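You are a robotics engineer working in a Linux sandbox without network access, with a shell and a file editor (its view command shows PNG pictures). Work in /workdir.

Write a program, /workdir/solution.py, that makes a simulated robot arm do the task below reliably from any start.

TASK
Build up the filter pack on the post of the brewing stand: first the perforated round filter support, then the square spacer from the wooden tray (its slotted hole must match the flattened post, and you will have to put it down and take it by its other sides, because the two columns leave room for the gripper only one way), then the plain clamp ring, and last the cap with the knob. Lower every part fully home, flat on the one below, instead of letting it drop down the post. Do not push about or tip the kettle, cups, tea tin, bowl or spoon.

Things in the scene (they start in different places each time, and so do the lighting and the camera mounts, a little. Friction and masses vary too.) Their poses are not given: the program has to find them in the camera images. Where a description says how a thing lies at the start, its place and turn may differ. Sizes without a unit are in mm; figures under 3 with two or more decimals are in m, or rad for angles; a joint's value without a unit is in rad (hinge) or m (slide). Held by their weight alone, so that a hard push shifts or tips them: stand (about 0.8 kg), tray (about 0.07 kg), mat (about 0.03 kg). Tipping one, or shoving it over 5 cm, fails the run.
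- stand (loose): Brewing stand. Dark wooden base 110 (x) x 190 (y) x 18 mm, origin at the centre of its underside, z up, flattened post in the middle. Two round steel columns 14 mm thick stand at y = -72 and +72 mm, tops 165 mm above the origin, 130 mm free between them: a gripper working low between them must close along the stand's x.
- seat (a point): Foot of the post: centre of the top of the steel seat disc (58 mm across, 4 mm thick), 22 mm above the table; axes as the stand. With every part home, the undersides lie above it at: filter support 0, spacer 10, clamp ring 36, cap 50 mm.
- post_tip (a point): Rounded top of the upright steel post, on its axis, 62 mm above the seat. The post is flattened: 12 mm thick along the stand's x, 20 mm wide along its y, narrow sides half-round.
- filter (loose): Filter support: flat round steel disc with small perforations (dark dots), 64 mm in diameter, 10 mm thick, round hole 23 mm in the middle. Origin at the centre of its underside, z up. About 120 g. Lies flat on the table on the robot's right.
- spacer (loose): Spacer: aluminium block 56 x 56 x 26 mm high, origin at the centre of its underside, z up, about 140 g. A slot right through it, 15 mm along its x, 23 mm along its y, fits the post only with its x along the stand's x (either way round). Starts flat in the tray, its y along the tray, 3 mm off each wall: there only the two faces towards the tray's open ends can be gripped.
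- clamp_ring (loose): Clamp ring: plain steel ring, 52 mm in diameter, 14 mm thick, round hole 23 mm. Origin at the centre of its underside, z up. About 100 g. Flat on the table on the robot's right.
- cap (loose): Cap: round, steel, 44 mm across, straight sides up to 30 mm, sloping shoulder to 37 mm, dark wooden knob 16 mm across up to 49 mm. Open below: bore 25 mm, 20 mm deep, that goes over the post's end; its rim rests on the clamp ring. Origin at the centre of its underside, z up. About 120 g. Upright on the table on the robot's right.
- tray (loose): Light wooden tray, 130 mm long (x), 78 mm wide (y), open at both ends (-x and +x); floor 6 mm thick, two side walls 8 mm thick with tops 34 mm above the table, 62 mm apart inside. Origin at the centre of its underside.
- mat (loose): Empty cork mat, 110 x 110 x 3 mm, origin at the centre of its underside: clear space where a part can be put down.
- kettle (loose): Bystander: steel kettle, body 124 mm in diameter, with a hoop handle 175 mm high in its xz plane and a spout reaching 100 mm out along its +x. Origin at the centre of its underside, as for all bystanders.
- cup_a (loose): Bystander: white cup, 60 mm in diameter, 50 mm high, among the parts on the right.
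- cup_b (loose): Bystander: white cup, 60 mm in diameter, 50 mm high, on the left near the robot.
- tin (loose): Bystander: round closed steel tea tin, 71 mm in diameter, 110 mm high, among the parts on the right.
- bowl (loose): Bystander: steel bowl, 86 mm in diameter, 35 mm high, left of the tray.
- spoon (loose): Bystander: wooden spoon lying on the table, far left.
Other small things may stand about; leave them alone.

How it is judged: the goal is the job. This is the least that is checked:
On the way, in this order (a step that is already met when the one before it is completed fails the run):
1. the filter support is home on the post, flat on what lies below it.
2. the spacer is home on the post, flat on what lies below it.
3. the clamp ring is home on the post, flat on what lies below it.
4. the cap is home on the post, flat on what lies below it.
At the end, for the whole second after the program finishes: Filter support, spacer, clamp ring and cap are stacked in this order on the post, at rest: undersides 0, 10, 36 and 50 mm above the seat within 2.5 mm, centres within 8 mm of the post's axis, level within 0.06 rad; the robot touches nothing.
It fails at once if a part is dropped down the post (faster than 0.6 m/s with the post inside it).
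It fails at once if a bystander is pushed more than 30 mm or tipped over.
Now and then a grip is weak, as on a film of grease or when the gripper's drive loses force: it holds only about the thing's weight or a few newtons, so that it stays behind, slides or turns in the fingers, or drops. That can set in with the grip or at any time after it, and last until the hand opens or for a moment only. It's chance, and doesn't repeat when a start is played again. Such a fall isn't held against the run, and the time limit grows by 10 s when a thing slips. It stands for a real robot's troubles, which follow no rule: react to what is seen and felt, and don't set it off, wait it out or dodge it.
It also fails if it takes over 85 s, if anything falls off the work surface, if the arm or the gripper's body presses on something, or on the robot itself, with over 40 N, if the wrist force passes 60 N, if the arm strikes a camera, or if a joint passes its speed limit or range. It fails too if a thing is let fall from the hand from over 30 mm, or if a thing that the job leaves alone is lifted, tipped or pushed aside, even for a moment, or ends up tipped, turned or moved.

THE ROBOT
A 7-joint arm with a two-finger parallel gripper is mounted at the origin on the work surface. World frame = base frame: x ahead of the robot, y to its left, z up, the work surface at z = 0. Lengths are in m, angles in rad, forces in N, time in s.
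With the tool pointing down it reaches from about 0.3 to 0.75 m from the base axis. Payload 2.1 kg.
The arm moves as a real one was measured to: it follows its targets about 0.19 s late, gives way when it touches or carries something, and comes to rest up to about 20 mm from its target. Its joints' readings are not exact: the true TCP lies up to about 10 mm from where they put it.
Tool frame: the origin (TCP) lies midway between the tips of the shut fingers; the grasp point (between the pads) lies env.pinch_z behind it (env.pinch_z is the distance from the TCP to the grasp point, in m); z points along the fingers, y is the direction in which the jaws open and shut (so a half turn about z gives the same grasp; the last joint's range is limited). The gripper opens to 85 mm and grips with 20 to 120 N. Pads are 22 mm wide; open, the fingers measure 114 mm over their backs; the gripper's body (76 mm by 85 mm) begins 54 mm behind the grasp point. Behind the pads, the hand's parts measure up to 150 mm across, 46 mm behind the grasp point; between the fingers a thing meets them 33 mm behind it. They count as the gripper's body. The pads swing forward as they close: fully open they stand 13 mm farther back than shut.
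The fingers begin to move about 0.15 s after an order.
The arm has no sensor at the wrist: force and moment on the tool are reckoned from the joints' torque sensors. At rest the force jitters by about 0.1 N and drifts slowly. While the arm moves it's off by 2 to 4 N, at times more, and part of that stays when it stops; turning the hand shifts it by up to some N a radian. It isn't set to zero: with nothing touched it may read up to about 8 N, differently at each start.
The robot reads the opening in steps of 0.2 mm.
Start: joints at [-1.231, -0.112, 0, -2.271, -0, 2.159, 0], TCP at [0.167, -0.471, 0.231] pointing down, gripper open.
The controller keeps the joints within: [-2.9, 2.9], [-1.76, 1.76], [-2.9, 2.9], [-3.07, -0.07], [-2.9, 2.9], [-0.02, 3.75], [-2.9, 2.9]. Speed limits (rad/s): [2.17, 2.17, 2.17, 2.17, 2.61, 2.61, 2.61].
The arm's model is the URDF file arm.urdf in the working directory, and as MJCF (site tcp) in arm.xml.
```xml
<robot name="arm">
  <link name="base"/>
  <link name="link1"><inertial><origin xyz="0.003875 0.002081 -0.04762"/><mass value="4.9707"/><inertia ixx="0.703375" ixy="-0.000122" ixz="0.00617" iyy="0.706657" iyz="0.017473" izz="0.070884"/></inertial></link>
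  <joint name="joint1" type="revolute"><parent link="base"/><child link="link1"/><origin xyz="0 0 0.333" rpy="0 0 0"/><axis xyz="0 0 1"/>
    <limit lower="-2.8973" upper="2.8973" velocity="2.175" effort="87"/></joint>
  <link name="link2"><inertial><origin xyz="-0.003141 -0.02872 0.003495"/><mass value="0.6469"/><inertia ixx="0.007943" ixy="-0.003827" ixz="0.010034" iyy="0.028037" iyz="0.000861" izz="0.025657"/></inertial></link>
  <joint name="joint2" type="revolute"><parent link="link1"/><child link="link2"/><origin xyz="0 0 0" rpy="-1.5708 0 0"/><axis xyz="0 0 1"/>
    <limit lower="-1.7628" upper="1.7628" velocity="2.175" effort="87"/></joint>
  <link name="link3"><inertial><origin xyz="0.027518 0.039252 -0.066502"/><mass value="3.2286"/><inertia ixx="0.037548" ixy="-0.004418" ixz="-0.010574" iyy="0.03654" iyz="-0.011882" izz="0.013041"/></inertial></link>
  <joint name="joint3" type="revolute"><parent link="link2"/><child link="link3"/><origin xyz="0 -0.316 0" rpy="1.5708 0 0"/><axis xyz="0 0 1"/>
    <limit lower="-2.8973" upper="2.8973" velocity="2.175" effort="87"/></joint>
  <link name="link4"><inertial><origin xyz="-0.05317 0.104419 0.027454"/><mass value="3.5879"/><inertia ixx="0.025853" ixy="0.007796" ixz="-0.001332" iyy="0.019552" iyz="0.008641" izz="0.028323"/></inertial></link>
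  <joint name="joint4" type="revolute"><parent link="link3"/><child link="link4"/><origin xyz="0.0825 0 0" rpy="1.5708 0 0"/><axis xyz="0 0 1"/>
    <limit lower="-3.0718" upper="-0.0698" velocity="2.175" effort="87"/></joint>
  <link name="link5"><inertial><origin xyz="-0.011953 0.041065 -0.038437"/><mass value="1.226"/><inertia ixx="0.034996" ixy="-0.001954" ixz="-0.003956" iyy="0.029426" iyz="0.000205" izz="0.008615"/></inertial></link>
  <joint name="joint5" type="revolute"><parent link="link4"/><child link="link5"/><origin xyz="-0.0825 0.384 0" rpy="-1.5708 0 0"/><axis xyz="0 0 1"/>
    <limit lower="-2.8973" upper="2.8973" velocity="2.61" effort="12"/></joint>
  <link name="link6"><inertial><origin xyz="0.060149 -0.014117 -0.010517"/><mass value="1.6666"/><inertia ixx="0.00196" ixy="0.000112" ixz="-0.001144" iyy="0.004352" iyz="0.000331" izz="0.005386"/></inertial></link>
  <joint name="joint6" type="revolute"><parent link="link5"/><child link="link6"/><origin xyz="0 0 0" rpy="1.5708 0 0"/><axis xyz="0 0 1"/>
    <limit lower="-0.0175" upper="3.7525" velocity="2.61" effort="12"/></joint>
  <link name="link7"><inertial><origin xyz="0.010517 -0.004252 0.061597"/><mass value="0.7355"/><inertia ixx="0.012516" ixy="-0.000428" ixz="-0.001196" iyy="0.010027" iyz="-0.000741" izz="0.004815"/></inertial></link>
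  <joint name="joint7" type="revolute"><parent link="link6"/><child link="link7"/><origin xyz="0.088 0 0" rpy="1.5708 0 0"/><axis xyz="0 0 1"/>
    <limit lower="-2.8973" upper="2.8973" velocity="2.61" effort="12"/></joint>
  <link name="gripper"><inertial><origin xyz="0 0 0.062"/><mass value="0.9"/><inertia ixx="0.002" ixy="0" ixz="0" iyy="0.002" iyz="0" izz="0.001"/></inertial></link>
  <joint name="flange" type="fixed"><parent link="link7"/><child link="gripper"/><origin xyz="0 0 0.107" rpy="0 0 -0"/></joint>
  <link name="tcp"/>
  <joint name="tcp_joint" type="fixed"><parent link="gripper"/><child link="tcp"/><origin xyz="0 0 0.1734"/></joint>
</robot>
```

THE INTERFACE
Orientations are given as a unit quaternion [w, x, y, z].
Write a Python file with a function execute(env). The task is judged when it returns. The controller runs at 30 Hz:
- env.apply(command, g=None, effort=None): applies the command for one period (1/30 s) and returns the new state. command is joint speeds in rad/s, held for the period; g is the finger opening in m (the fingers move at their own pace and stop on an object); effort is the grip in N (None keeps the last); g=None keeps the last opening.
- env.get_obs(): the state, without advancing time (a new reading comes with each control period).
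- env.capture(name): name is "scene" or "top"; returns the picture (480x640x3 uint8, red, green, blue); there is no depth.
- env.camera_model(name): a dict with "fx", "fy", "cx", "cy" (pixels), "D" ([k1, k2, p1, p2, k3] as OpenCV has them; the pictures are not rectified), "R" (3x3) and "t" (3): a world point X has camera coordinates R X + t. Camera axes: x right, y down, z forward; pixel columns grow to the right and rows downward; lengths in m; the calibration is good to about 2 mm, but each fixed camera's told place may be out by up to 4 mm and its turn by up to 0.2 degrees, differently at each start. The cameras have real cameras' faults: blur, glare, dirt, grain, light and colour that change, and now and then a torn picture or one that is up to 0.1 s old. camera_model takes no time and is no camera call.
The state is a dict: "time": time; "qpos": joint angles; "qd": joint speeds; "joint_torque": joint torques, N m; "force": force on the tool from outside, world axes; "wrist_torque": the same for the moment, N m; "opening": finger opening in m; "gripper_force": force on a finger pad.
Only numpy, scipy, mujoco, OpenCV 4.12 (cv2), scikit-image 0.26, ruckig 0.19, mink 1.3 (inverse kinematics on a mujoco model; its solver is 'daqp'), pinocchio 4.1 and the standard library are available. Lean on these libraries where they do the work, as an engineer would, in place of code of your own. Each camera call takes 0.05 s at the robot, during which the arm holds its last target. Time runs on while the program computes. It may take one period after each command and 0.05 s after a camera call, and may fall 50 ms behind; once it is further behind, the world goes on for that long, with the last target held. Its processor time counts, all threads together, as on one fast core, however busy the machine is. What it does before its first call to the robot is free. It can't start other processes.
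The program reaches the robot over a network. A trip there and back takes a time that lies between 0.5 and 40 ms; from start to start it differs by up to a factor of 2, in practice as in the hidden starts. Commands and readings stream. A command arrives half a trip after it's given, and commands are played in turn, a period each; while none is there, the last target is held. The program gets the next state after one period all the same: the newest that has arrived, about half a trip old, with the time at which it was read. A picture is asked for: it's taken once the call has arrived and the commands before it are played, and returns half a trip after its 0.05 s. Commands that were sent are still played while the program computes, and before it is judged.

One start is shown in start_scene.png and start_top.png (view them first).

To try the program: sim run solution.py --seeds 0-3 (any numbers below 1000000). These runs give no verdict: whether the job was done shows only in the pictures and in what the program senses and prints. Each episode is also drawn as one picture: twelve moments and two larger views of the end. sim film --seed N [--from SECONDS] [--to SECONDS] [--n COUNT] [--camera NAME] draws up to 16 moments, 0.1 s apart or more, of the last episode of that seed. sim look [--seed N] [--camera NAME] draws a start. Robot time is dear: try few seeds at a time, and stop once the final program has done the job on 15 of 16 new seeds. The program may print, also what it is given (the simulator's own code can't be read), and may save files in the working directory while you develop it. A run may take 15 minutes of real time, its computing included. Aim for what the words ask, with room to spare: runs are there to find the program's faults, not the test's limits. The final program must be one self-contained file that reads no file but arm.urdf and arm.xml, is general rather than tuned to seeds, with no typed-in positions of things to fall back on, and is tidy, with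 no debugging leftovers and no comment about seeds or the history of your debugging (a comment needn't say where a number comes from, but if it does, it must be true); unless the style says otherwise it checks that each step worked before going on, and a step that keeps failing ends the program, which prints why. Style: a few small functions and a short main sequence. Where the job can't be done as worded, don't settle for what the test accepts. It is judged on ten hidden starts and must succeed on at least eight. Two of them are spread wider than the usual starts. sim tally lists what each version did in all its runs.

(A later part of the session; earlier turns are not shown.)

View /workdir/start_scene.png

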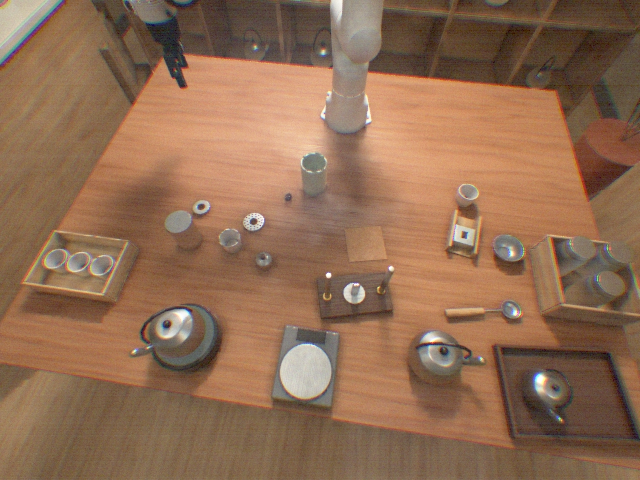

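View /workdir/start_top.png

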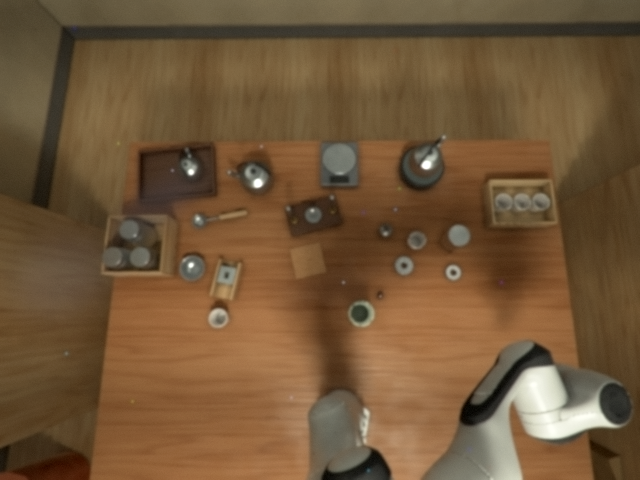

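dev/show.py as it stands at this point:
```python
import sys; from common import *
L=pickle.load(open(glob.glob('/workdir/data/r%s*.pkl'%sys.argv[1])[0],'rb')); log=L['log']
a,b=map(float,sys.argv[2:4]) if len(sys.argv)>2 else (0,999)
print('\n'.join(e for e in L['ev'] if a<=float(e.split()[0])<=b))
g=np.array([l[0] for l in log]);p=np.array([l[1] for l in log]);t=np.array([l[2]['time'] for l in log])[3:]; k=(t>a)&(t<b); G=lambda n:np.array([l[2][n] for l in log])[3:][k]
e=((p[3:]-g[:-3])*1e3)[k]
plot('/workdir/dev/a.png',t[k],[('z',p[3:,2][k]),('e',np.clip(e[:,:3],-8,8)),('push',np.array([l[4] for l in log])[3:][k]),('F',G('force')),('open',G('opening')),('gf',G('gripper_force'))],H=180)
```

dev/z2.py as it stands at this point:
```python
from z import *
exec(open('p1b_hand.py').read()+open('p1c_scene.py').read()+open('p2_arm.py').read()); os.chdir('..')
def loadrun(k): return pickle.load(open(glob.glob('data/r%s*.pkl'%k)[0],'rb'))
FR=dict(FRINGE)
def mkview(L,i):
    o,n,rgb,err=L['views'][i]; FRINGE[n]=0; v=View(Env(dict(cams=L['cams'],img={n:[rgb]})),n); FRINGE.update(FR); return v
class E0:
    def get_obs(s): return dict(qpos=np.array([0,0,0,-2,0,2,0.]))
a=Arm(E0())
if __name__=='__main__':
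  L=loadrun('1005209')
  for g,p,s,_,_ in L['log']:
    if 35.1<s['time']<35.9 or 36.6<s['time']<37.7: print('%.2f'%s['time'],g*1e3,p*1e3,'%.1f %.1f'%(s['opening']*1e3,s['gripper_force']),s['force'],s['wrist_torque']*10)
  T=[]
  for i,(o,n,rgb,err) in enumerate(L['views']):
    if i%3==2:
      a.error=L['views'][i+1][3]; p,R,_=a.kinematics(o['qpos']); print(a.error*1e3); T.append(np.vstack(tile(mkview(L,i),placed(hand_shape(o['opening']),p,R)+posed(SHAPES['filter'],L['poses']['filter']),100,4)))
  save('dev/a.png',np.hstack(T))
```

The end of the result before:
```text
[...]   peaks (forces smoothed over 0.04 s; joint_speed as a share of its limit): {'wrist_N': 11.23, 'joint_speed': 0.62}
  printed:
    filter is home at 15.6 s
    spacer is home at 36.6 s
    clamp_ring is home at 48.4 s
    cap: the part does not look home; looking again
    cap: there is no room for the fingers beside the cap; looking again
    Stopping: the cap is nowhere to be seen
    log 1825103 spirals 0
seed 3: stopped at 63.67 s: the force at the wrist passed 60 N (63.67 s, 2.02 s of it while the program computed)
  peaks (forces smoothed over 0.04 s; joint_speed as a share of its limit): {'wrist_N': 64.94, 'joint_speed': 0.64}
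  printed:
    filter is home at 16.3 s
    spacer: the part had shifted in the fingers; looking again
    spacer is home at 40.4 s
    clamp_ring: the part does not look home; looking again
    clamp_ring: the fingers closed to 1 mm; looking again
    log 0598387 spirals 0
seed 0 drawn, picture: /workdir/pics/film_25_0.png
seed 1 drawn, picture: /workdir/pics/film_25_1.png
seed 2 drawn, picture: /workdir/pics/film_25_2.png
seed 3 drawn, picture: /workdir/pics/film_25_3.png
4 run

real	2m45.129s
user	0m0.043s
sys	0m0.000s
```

```bash
cd /workdir; for k in 247 182 059; do echo; python dev/show.py $k | grep -v -e search -e '== [sc]' ; done; echo; python dev/show.py 065 0 75
```

View /workdir/dev/a.png

View /workdir/pics/film_25_0.png

```text

4.3 fingers 0.93
4.3 learn True [-3.1  2.4  0.4 -0. ]
4.3 refine 3 0.82 [-0.1 -0.2  0.   0. ]
5.9 lower True [  557.3  -261.3   -10.9 -1177.6] floor -27.7 dev [ 0.5 -0.2  8.   0.5]
5.9 learn True [-0.9]
11.1 lower False [  553.6   -28.8    72.1 -1250.1] floor 72.1 dev [ 0.  -0.   3.7  0.2]
11.9 lower False [  552.8   -28.4    28.5 -1250.6] floor 30.1 dev [-0.7  0.3  6.6 -0.3]
12.3 lower True [  553.8   -28.7    18.1 -1250.8] floor 15.1 dev [ 0.2  0.1  8.5 -0.5]
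13.0 == thread True open 82.1
14.7 refine 8 0.80 [-0.6  0.1  0.  -1.9]
14.7 onpost filter 0.022 [-53.1 -12.4  26.6  46.7  61.4  70.7  70.1]
16.9 fingers 0.95
16.9 learn True [ 0.5  4.3 -0.1  0.8]
16.9 refine 3 0.79 [  0.4   0.5   0.  -13.6]
18.3 lower True [  603.    263.     -3.3 -1684.1] floor -8.6 dev [ 1.1  0.2  9.  -1.4]
18.3 learn True [0.3]
22.7 lower True [  393.4   192.3     2.9 -1833.9] floor -8.8 dev [ 1.6  1.2 10.3 -1.3]
23.5 == put_on_mat None open 73.9
25.9 fingers 0.96
25.9 learn True [-0.1 -0.3 -0.1  0.3]
25.9 refine 3 0.84 [  2.9  -0.3   0.  -16.7]
27.3 lower True [ 397.2  192.6   -6.2 -262.8] floor -12.1 dev [0.9 0.6 8.5 0.3]
27.3 learn True [0.3]
32.0 lower False [  553.2   -28.9    76.  -1250.4] floor 76.1 dev [-0.3 -0.2  3.6 -0.1]
32.6 lower False [  553.1   -28.7    42.5 -1250.5] floor 44.1 dev [-0.4  0.   6.6 -0.2]
33.0 lower True [  553.2   -28.7    32.2 -1250.5] floor 29.1 dev [-0.3  0.   8.6 -0.3]
33.8 == thread True open 73.9
35.4 refine 12 0.79 [-0.6 -0.   0.  -2.8]
35.4 onpost spacer 0.032 [-126.7  -16.     8.8   28.9   54.8   61. ]
37.5 fingers 0.94
37.5 learn True [-0.1 -0.8  0.8  0.5]
37.5 refine 3 0.91 [0. 0. 0. 0.]
38.8 lower True [  457.9  -360.4    -7.5 -1832.2] floor -13.2 dev [ 0.6 -0.3  8.7  0.4]
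38.8 learn True [-0.2]
43.5 lower False [  551.9   -28.3    75.1 -1249.6] floor 75.2 dev [-1.6  0.4  5.2  0.7]
43.7 lower False [  551.7   -28.1    67.6 -1249.8] floor 69.2 dev [-1.8  0.6  8.2  0.5]
44.1 lower True [  552.    -27.9    56.2 -1250.5] floor 54.2 dev [-1.5  0.9  8.4 -0.2]
44.8 == thread True open 70.0
46.4 refine 16 0.77 [-0.4  0.   0.  -2.1]
46.4 onpost clamp_ring 0.058 [-41.8  45.7  68.2]
48.3 fingers 0.93
48.3 learn True [ 1.1 -1.7 -0.4  0.1]
48.3 refine 3 0.85 [-0.1 -1.1  0.   0. ]
49.7 lower True [  662.2  -186.4    -5.6 -1439.6] floor -11.2 dev [ 0.7 -0.4  9.3  0.3]
49.7 learn True [0.]
55.0 lower False [  553.5   -28.9    76.9 -1250.7] floor 77.7 dev [ 0.  -0.2  3.7 -0.4]
55.0 lower False [  553.5   -28.9    76.9 -1250.7] floor 85.7 dev [ 0.  -0.2  3.7 -0.4]
55.3 lower True [  554.5   -29.1    73.2 -1251. ] floor 70.7 dev [ 1.  -0.3  8.4 -0.7]
56.1 == thread True open 61.9
57.6 refine 20 0.78 [-0.6  0.   0.  -3.2]
57.7 onpost cap 0.072 [-26.6  13.2]

4.2 fingers 0.92
4.2 learn True [4.8 1.2 1.1 0.1]
4.2 refine 3 0.81 [-0.1 -0.1  0.   0. ]
5.8 lower True [  536.3  -424.4   -12.7 -1832.1] floor -27.1 dev [ 0.5 -0.8  8.9  0.4]
5.8 learn True [0.9]
11.6 lower False [  589.1  -123.2    71.4 -1861.8] floor 72.0 dev [ 0.2  0.7  5.5 -2.2]
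12.4 lower False [  589.1  -122.6    28.8 -1859.9] floor 30.0 dev [ 0.2  1.3  7.5 -0.4]
12.8 lower True [  589.3  -122.6    18.1 -1859.7] floor 15.0 dev [ 0.4  1.3  8.2 -0.2]
13.5 == thread True open 82.1
15.6 refine 8 0.79 [-0.1 -0.   0.   0.5]
15.6 onpost filter 0.022 [-44.5 -25.    7.5  19.   26.1  35.5  38.9]
18.6 fingers 0.93
18.6 learn True [ 1.1  0.7 -0.9  0.1]
18.6 refine 3 0.70 [-0.2 -0.1  0.  10.7]
19.9 lower True [492.4 322.2  -3.  727. ] floor -8.7 dev [ 1.   0.4  9.2 -0.7]
19.9 learn True [0.1]
23.8 lower True [ 569.5  134.4    2.5 -263. ] floor -9.1 dev [ 1.8  0.3 10.3 -1.2]
24.6 == put_on_mat None open 73.9
27.1 fingers 0.82
27.1 learn True [ 2.2  2.5 -2.7 -0.7]
28.4 lower True [  569.9   135.     -6.1 -1835.1] floor -11.5 dev [ 0.4  0.6  9.3 -1.3]
28.4 learn True [0.1]
33.0 lower False [  588.5  -123.7    74.9 -1864.6] floor 75.6 dev [-0.4  0.2  3.8 -5.1]
33.6 lower False [  588.3  -123.3    43.1 -1862.5] floor 43.6 dev [-0.6  0.5  6.5 -2.9]
34.1 lower True [  588.5  -123.4    31.6 -1861. ] floor 28.6 dev [-0.4  0.5  9.8 -1.5]
34.9 == thread True open 73.9
36.6 refine 12 0.79 [ 0. -0.  0.  1.]
36.6 onpost spacer 0.032 [-146.8  -55.9  -36.   -13.3   12.1   31.4]
39.0 fingers 0.93
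39.0 learn True [-1.3 -0.4 -0.4 -0.2]
39.0 refine 3 0.94 [-0.2  0.1  0.   0. ]
40.2 lower True [ 466.5 -126.3   -7.3 -522.9] floor -13.5 dev [ 0.5 -0.4  8.7  0.7]
40.2 learn True [-0.4]
45.5 lower False [  588.5  -124.3    74.2 -1863.5] floor 75.0 dev [-0.4 -0.4  3.8 -4. ]
45.7 lower False [  588.3  -124.3    67.3 -1862.9] floor 69.0 dev [-0.6 -0.4  7.3 -3.3]
46.1 lower True [  588.9  -124.6    56.7 -1862.5] floor 54.0 dev [-0.  -0.7  9.  -3. ]
46.9 == thread True open 70.0
48.4 refine 16 0.79 [ 0.  -0.   0.   0.9]
48.4 onpost clamp_ring 0.058 [-22.3  42.9  50.2]
51.3 fingers 0.86
51.3 learn True [-0.  -0.8 -0.8  0.1]
51.3 refine 3 0.84 [-0.9 -0.5  0.   0. ]
52.7 lower True [ 540.2 -317.9   -5.4 -261.5] floor -11.2 dev [ 0.6 -0.6  8.5  0.3]
52.7 learn True [-0.2]
58.2 lower False [ 588.8 -124.1   77.5 1277.9] floor 78.0 dev [-0.1 -0.2  4.1 -4.1]
58.2 lower False [ 588.8 -124.1   77.5 1277.9] floor 86.0 dev [-0.1 -0.2  4.1 -4.1]
58.6 lower True [ 590.4 -124.4   73.6 1278.4] floor 71.0 dev [ 1.5 -0.6 10.1 -3.6]
59.3 == thread True open 61.9
60.9 refine 20 0.77 [ 0.1 -0.   0.   1.1]
60.9 onpost cap None [-8.5 21.3]
63.2 refine 20 0.82 [ 0.5 -0.1  0.  -2.2]
63.3 onpost cap None [-4.1 13.3]
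63.3 refine 3 0.51 [8.3 0.2 0.  0. ]
63.3 == recover False open 61.9
64.5 refine 20 0.82 [ 0.5 -0.1  0.  -2.3]
64.6 onpost cap None [-2.4 15.7]

4.7 fingers 0.92
4.7 learn True [ 2.   1.3  0.1 -0.4]
4.7 refine 3 0.85 [-0.1  0.   0.   0. ]
6.4 lower True [ 646.3 -190.9  -12.7 -130.7] floor -28.9 dev [ 0.9 -0.5  9.   0.2]
6.4 learn True [0.9]
12.6 lower False [ 662.    -6.6   71.9 1624. ] floor 72.0 dev [0.1 0.5 5.2 0.1]
13.3 lower False [ 661.3   -6.2   29.3 1623.7] floor 30.0 dev [-0.6  0.9  7.1 -0.1]
13.8 lower True [ 662.    -6.2   18.4 1623.8] floor 15.0 dev [ 0.1  0.9  8.5 -0. ]
14.5 == thread True open 82.1
16.3 refine 8 0.71 [-0.4 -0.1  0.   3.3]
16.3 onpost filter 0.022 [-31.6   2.7  30.7  44.3  50.3  57.   62.8]
18.3 fingers 0.93
18.3 learn True [-1.7  1.9  0.5  1.3]
18.3 refine 3 0.54 [-0.3  0.1  0.  10.4]
19.6 lower True [ 499.7  243.1   -3.2 1077.7] floor -8.8 dev [ 1.   0.6  8.9 -0.6]
19.6 learn True [0.3]
23.3 lower True [466.9  93.1   7.4 260.9] floor -9.3 dev [ 1.5  0.7 10.  -0.9]
27.5 refine 12 0.83 [ 0.6 -0.4  0.   3.6]
27.9 onpost spacer None [ 62.2  84.5 102.2 119.9 131.1 134.9]
27.9 refine 3 0.94 [  0.   -0.5   0.  -13.5]
27.9 refine 3 0.90 [  0.2  -0.6   0.  -11.2]
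27.9 == recover False open 73.9
31.1 fingers 0.93
31.1 learn True [ 0.5 -0.3 -0.1 -0.2]
31.1 refine 3 0.93 [  0.2   0.1   0.  -12.9]
32.5 lower True [  472.     92.5    -6.2 -1323.8] floor -11.7 dev [ 1.   0.   9.  -1.3]
32.5 learn True [0.3]
36.9 lower False [  661.7    -7.5    75.3 -1518.3] floor 75.6 dev [-0.2 -0.4  4.1 -0.6]
37.5 lower False [  661.6    -7.1    43.6 -1518.6] floor 43.6 dev [-0.3 -0.   7.  -0.9]
38.0 lower True [  661.7    -7.1    31.2 -1518.5] floor 28.6 dev [-0.2  0.  10.3 -0.7]
38.8 == thread True open 73.9
40.4 refine 12 0.70 [-0.2 -0.1  0.   2.1]
40.4 onpost spacer 0.032 [-120.6  -40.9  -15.7   -1.3   11.3   26.4]
42.5 fingers 0.93
42.5 learn True [-1.3  0.4  0.2 -0. ]
42.5 refine 3 0.86 [0. 0. 0. 0.]
43.8 lower True [  369.9  -269.6    -7.5 -1701. ] floor -13.3 dev [ 0.2 -0.5  8.7  0.7]
43.8 learn True [-0.3]
48.7 lower False [  661.4    -7.2    74.7 -1517.8] floor 74.7 dev [-0.5 -0.1  4.4 -0.1]
48.9 lower False [  661.4    -7.1    67.6 -1517.9] floor 68.7 dev [-0.5  0.   7.9 -0.2]
49.4 lower True [  662.     -6.8    55.9 -1518.1] floor 53.7 dev [ 0.1  0.3 11.  -0.4]
50.1 == thread True open 70.0
51.7 refine 16 0.69 [-0.2 -0.   0.   2. ]
51.7 onpost clamp_ring None [-7.  40.4 55. ]
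54.5 refine 16 0.86 [0.5 0.5 0.  1.3]
54.6 onpost clamp_ring None [-13.9  14.9  39.5]
54.6 refine 3 0.69 [-1.9  2.7  0.   0. ]
54.6 == recover False open 70.0
59.9 fingers 0.96
59.9 learn True [5.  4.9 0.1 0. ]
59.9 refine 3 0.71 [ 0.2 -0.2  0.   0. ]
61.0 lower True [602.6 517.2   4.8 786.4] floor -14.3 dev [ 1.5  1.4 15.6  1. ]
61.0 learn False [-12.5]

4.5 fingers 0.92
4.5 learn True [ 0.7  6.8 -1.3 -0. ]
4.5 refine 3 0.87 [ 0.2 -0.   0.   0. ]
6.1 lower True [ 456.8  -92.7  -12.  1307.6] floor -27.0 dev [ 0.6 -0.1  8.6 -1.4]
6.1 learn True [0.2]
6.9 == straddle True open 82.1
7.5 == close 0.0041261608458432915 open 60.7
10.7 lower False [ 652.4  -42.    71.8 1224.1] floor 71.9 dev [-0.3 -0.4  4.4 -5.9]
11.5 lower False [ 651.9  -41.5   28.3 1225.8] floor 29.9 dev [-0.7  0.   7.4 -4.2]
11.8 lower True [ 652.7  -41.8   23.1 1226.6] floor 14.9 dev [ 0.1 -0.3 10.4 -3.4]
13.6 == thread False open 59.7
17.6 lower True [ 518.3  101.9    4.2 -262.3] floor -13.1 dev [ 1.4  0.5 12.  -0.5]
21.9 refine 8 0.76 [-0.2  0.3  0.   4.9]
22.0 search filter 0.74 [615. 528.   0.   0.]
22.0 search filter 0.89 [522. 102.   3.   0.]
22.0 search filter 0.30 [672. 255.   6.   0.]
22.0 search filter 0.48 [ 669. -108.   18.    0.]
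22.1 onpost filter None [ 26.9  52.5  71.7  84.   96.1 110.  119. ]
22.1 refine 3 0.85 [-1.7  0.9  0.   0. ]
22.1 == recover False open 82.1
25.5 fingers 0.94
25.5 learn True [1.6 1.7 0.6 0.1]
25.5 refine 3 0.85 [0.1 0.2 0.  0. ]
26.8 lower True [521.1 102.8  -8.5 261.1] floor -14.8 dev [ 0.8 -0.1  8.3 -0.7]
26.8 learn True [-0.3]
27.7 == straddle True open 82.1
28.4 == close 0.0034408810240434268 open 60.8
32.1 lower False [ 652.7  -40.9   72.1 1225.3] floor 72.6 dev [ 0.1  0.7  5.7 -4.8]
32.9 lower False [ 652.2  -40.5   29.2 1227. ] floor 30.6 dev [-0.5  1.1  7.4 -3. ]
33.4 lower True [ 652.6  -40.5   18.6 1227.7] floor 15.6 dev [-0.   1.   9.8 -2.3]
34.1 == thread True open 82.1
36.1 refine 8 0.58 [-0.1  0.   0.   0.3]
36.1 onpost filter 0.022 [-36.1 -16.1   5.4  16.3  23.5  31.9  39. ]
38.4 fingers 0.93
38.4 learn True [3.1 0.7 1.3 0.5]
38.4 refine 3 0.70 [  0.2  -0.5   0.  -33.3]
39.7 lower True [ 623.5  296.9   -2.7 1538.8] floor -9.3 dev [ 1.2  0.2  8.8 -0.9]
39.7 learn True [-0.2]
40.6 == straddle True open 73.9
41.2 == close 2.561421211473916e-05 open 55.1
44.5 lower True [ 518.5  101.9    3.1 2615.7] floor -9.0 dev [ 1.6  0.5 12.1 -2.3]
45.3 == put_on_mat None open 73.9
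47.7 fingers 0.83
47.7 learn False [-5.7  1.9  2.7  1.1]
48.5 fingers 0.90
48.5 learn True [-1.5  0.7  0.2 -0.5]
48.5 refine 3 0.93 [  2.3  -1.2   0.  -14.2]
50.1 lower True [ 521.2  101.4   -6.  1044.2] floor -12.0 dev [ 0.4  0.8  8.9 -0.8]
50.1 learn True [0.1]
50.6 == straddle True open 73.9
51.2 == close 0.0003490114277364901 open 55.1
54.3 lower False [ 652.6  -41.1   74.9 1225.9] floor 75.7 dev [-0.1  0.5  3.7 -4.1]
54.9 lower False [ 652.4  -40.9   43.2 1225.5] floor 43.7 dev [-0.2  0.7  6.5 -4.5]
55.4 lower True [ 652.5  -41.3   31.5 1225.4] floor 28.7 dev [-0.2  0.3  8.  -4.7]
56.1 == thread True open 73.9
57.7 refine 12 0.53 [0.2 0.4 0.  2.6]
57.8 onpost spacer 0.032 [-101.2  -59.8  -29.9   -6.2    9.4   21.1]
59.7 fingers 0.91
59.7 learn True [-1.9  0.9  0.3 -0.7]
59.7 refine 3 0.82 [-0.2 -0.3  0.   0. ]
60.9 lower True [ 503.4 -268.6   -7.  1570.4] floor -13.2 dev [ 0.6 -0.3  8.2 -0.4]
60.9 learn True [-0.7]
61.4 == straddle True open 70.0
62.1 == close 0.0006668097521004036 open 49.3
65.7 lower False [ 652.6  -42.1   75.2 1223.7] floor 75.3 dev [-0.  -0.5  4.4 -6.4]
65.9 lower False [ 652.6  -42.    68.1 1223.7] floor 69.3 dev [-0.1 -0.4  7.7 -6.4]
66.4 lower True [ 653.1  -41.8   56.7 1223.7] floor 54.3 dev [ 0.4 -0.3  8.7 -6.4]
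67.1 == thread True open 70.0
68.7 refine 16 0.54 [-0.1  0.1  0.   1.1]
68.7 onpost clamp_ring None [-4.9 16.1 30.1]
71.3 refine 16 0.78 [ 0.1 -0.3  0.   1.3]
71.4 search clamp_ring 0.79 [612. 528.   0.   0.]
71.4 search clamp_ring 0.43 [498.  66.   3.   0.]
71.4 search clamp_ring 0.50 [585. 285.   6.   0.]
71.4 search clamp_ring 0.47 [603. -90.  18.   0.]
71.4 onpost clamp_ring None [-8.7 -3.  11.2]
71.5 refine 3 0.47 [0.2 2.5 0.  0. ]
71.5 == recover False open 70.0
```

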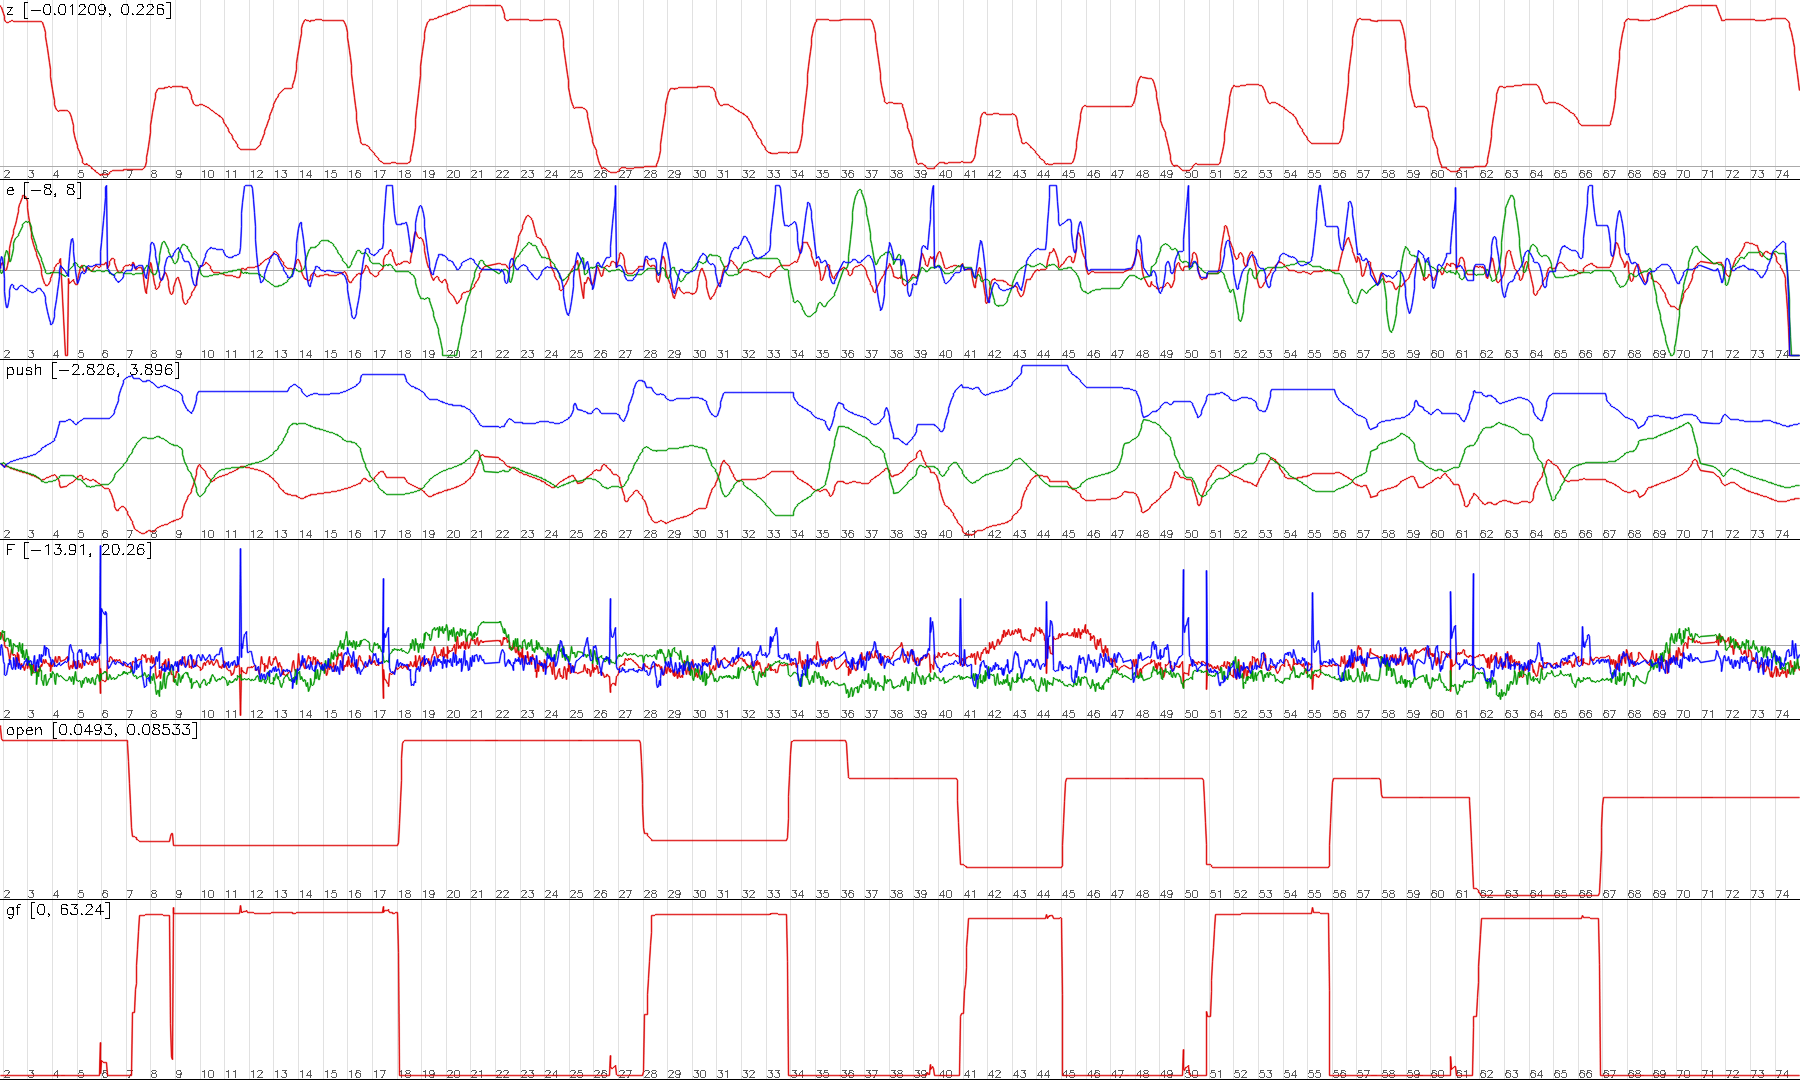

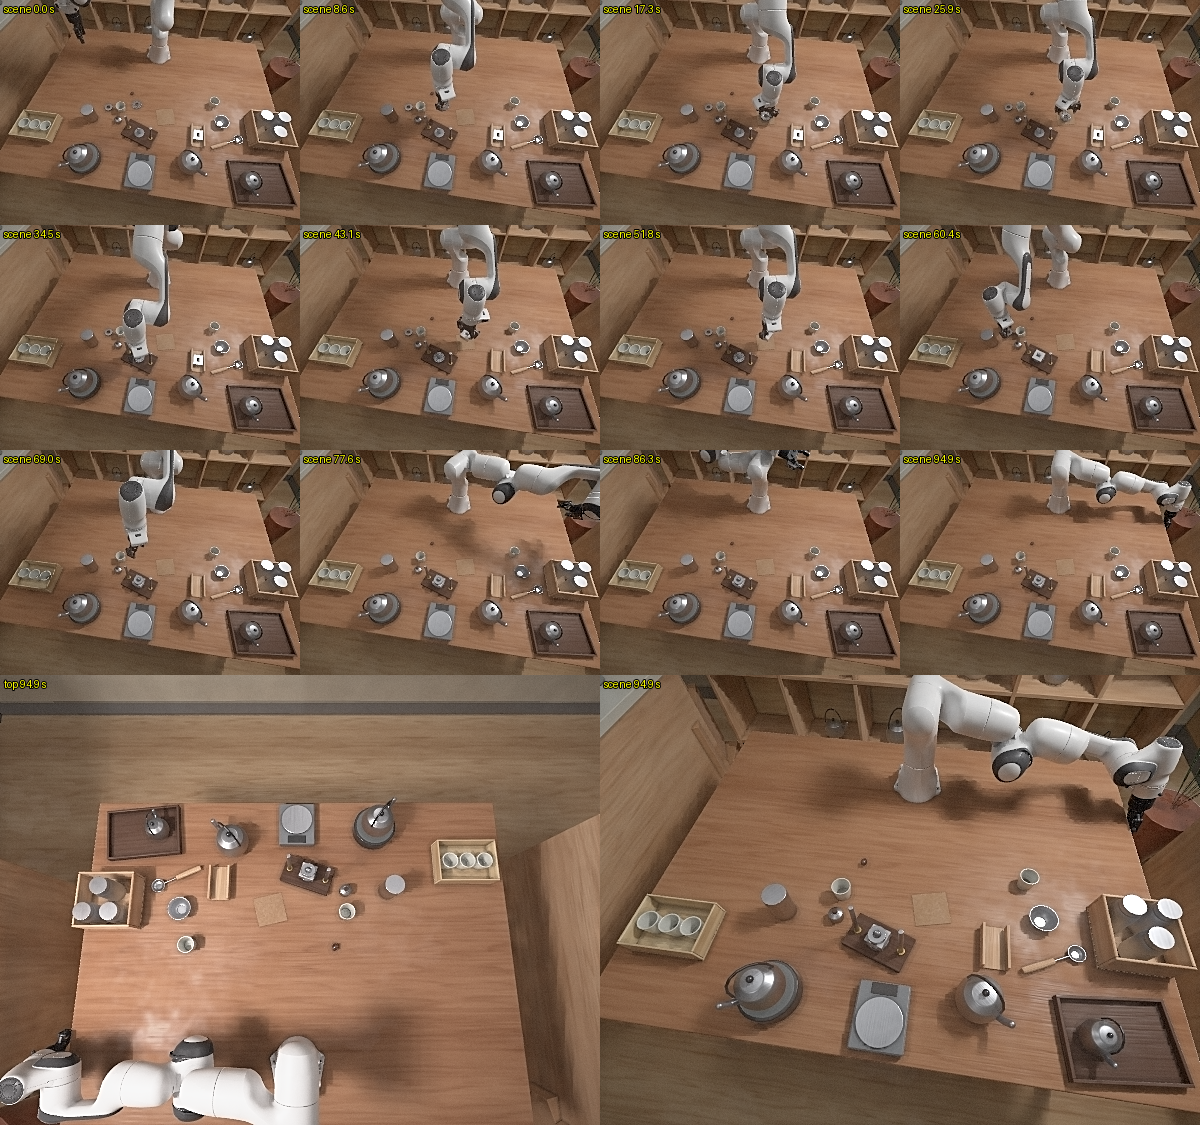

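```bash
cd /workdir/dev; cat > op.py <<'E'
import sys
from z2 import *
T=[]; N=list(PARTS)
for f in sorted(glob.glob('data/r*.pkl')):
    L=pickle.load(open(f,'rb')); s=Scene.__new__(Scene); s.poses=L['poses']; s.extras=[]
    done=[float(e.split()[0]) for e in L['ev'] if 'thread True' in e]
    times=[float(e.split()[0]) for e in L['ev'] if 'onpost' in e]
    for i,(o,n,rgb,err) in enumerate(L['views']):
        two=i+1<len(L['views']) and L['views'][i+1][1]=='top'
        if n!='scene' or not(two or any(abs(t-o['time'])<.25 for t in times)) or (f.endswith('0655846.pkl') and o['time']>75): continue
        k=sum(t<o['time'] for t in done); a.error=err; hand=placed(hand_shape(o['opening'])+WRIST,*a.kinematics(o['qpos'])[:2])
        V=[mkview(L,i)]+([mkview(L,i+1)] if two else []); r=[]
        for j in(k-1,k):
            if 0<=j<4: s.stack=N[:j]; s.height_on_post(V,N[j],[] if two else hand); r.append('%10s %s %-40s'%(N[j],'yes' if j<k else 'no ',s.debug[:4]*100))
        print(f[6:9],len(V),*r); s.stack=N[:k]
        if k>=2 and not two: T.append(np.vstack(tile(V[0],s.things('stand')[8:],50,5)))
save('dev/a.png',np.hstack(T[:8]))
E
python op.py; python show.py 059 19 25 >/dev/null; cp a.png b.png; python op.py >/dev/null
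```

View /workdir/dev/a.png

View /workdir/dev/b.png

```text
059 2     filter no  [ 45.4  81.4 108.1 124.3]               
059 1     filter yes [-31.6   2.7  30.7  44.3]                    spacer no  [74.  77.4 80.2 86.5]                   
059 2     filter yes [-67.6 -65.6 -45.6 -19.9]                    spacer no  [47.6 63.7 79.7 97.7]                   
059 1     spacer yes [-120.6  -40.9  -15.7   -1.3]            clamp_ring no  [24.9 59.5 70.8]                        
059 1 clamp_ring yes [-7.  40.4 55. ]                                cap no  [55.6 71.7]                             
059 2 clamp_ring yes [-13.8   8.5  29.3]                             cap no  [26.2 47.8]                             
065 2     filter no  [ 0.8  4.2 17.1 32.3]                   
065 2     filter no  [-0.3  2.  14.6 29.8]                   
065 1     filter yes [-36.1 -16.1   5.4  16.3]                    spacer no  [50.4 58.4 64.3 69.6]                   
065 1     spacer yes [-101.2  -59.8  -29.9   -6.2]            clamp_ring no  [10.  30.4 46.4]                        
065 1 clamp_ring yes [-4.9 16.1 30.1]                                cap no  [27.  44.8]                             
065 2 clamp_ring yes [-3.6  0.5 -0.7]                                cap no  [3.4 5.6]                               
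100 2     filter no  [ 9.5  7.6 22.4 47.3]                   
100 2     filter yes [-43.5 -51.5 -61.3 -58.2]                    spacer no  [ 9.7 11.8 24.6 41.4]                   
182 2     filter no  [19.4 25.9 31.9 40.1]                   
182 1     filter yes [-44.5 -25.    7.5  19. ]                    spacer no  [68.8 71.9 79.  87.5]                   
182 1     spacer yes [-146.8  -55.9  -36.   -13.3]            clamp_ring no  [31.5 60.2 73.3]                        
182 1 clamp_ring yes [-22.3  42.9  50.2]                             cap no  [80.3 90.1]                             
182 1        cap yes [-8.5 21.3]                             
182 2        cap yes [-9.7  6.7]                             
182 2        cap yes [-8.9  8.4]                             
247 2     filter no  [42.1 55.7 72.2 80.8]                   
247 1     filter yes [-53.1 -12.4  26.6  46.7]                    spacer no  [ 90.6 101.9 118.3 124.6]               
247 1     spacer yes [-126.7  -16.     8.8   28.9]            clamp_ring no  [ 39.3  89.1 118.9]                     
247 1 clamp_ring yes [-41.8  45.7  68.2]                             cap no  [108.6 111. ]                           
247 1        cap yes [-26.6  13.2]
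```

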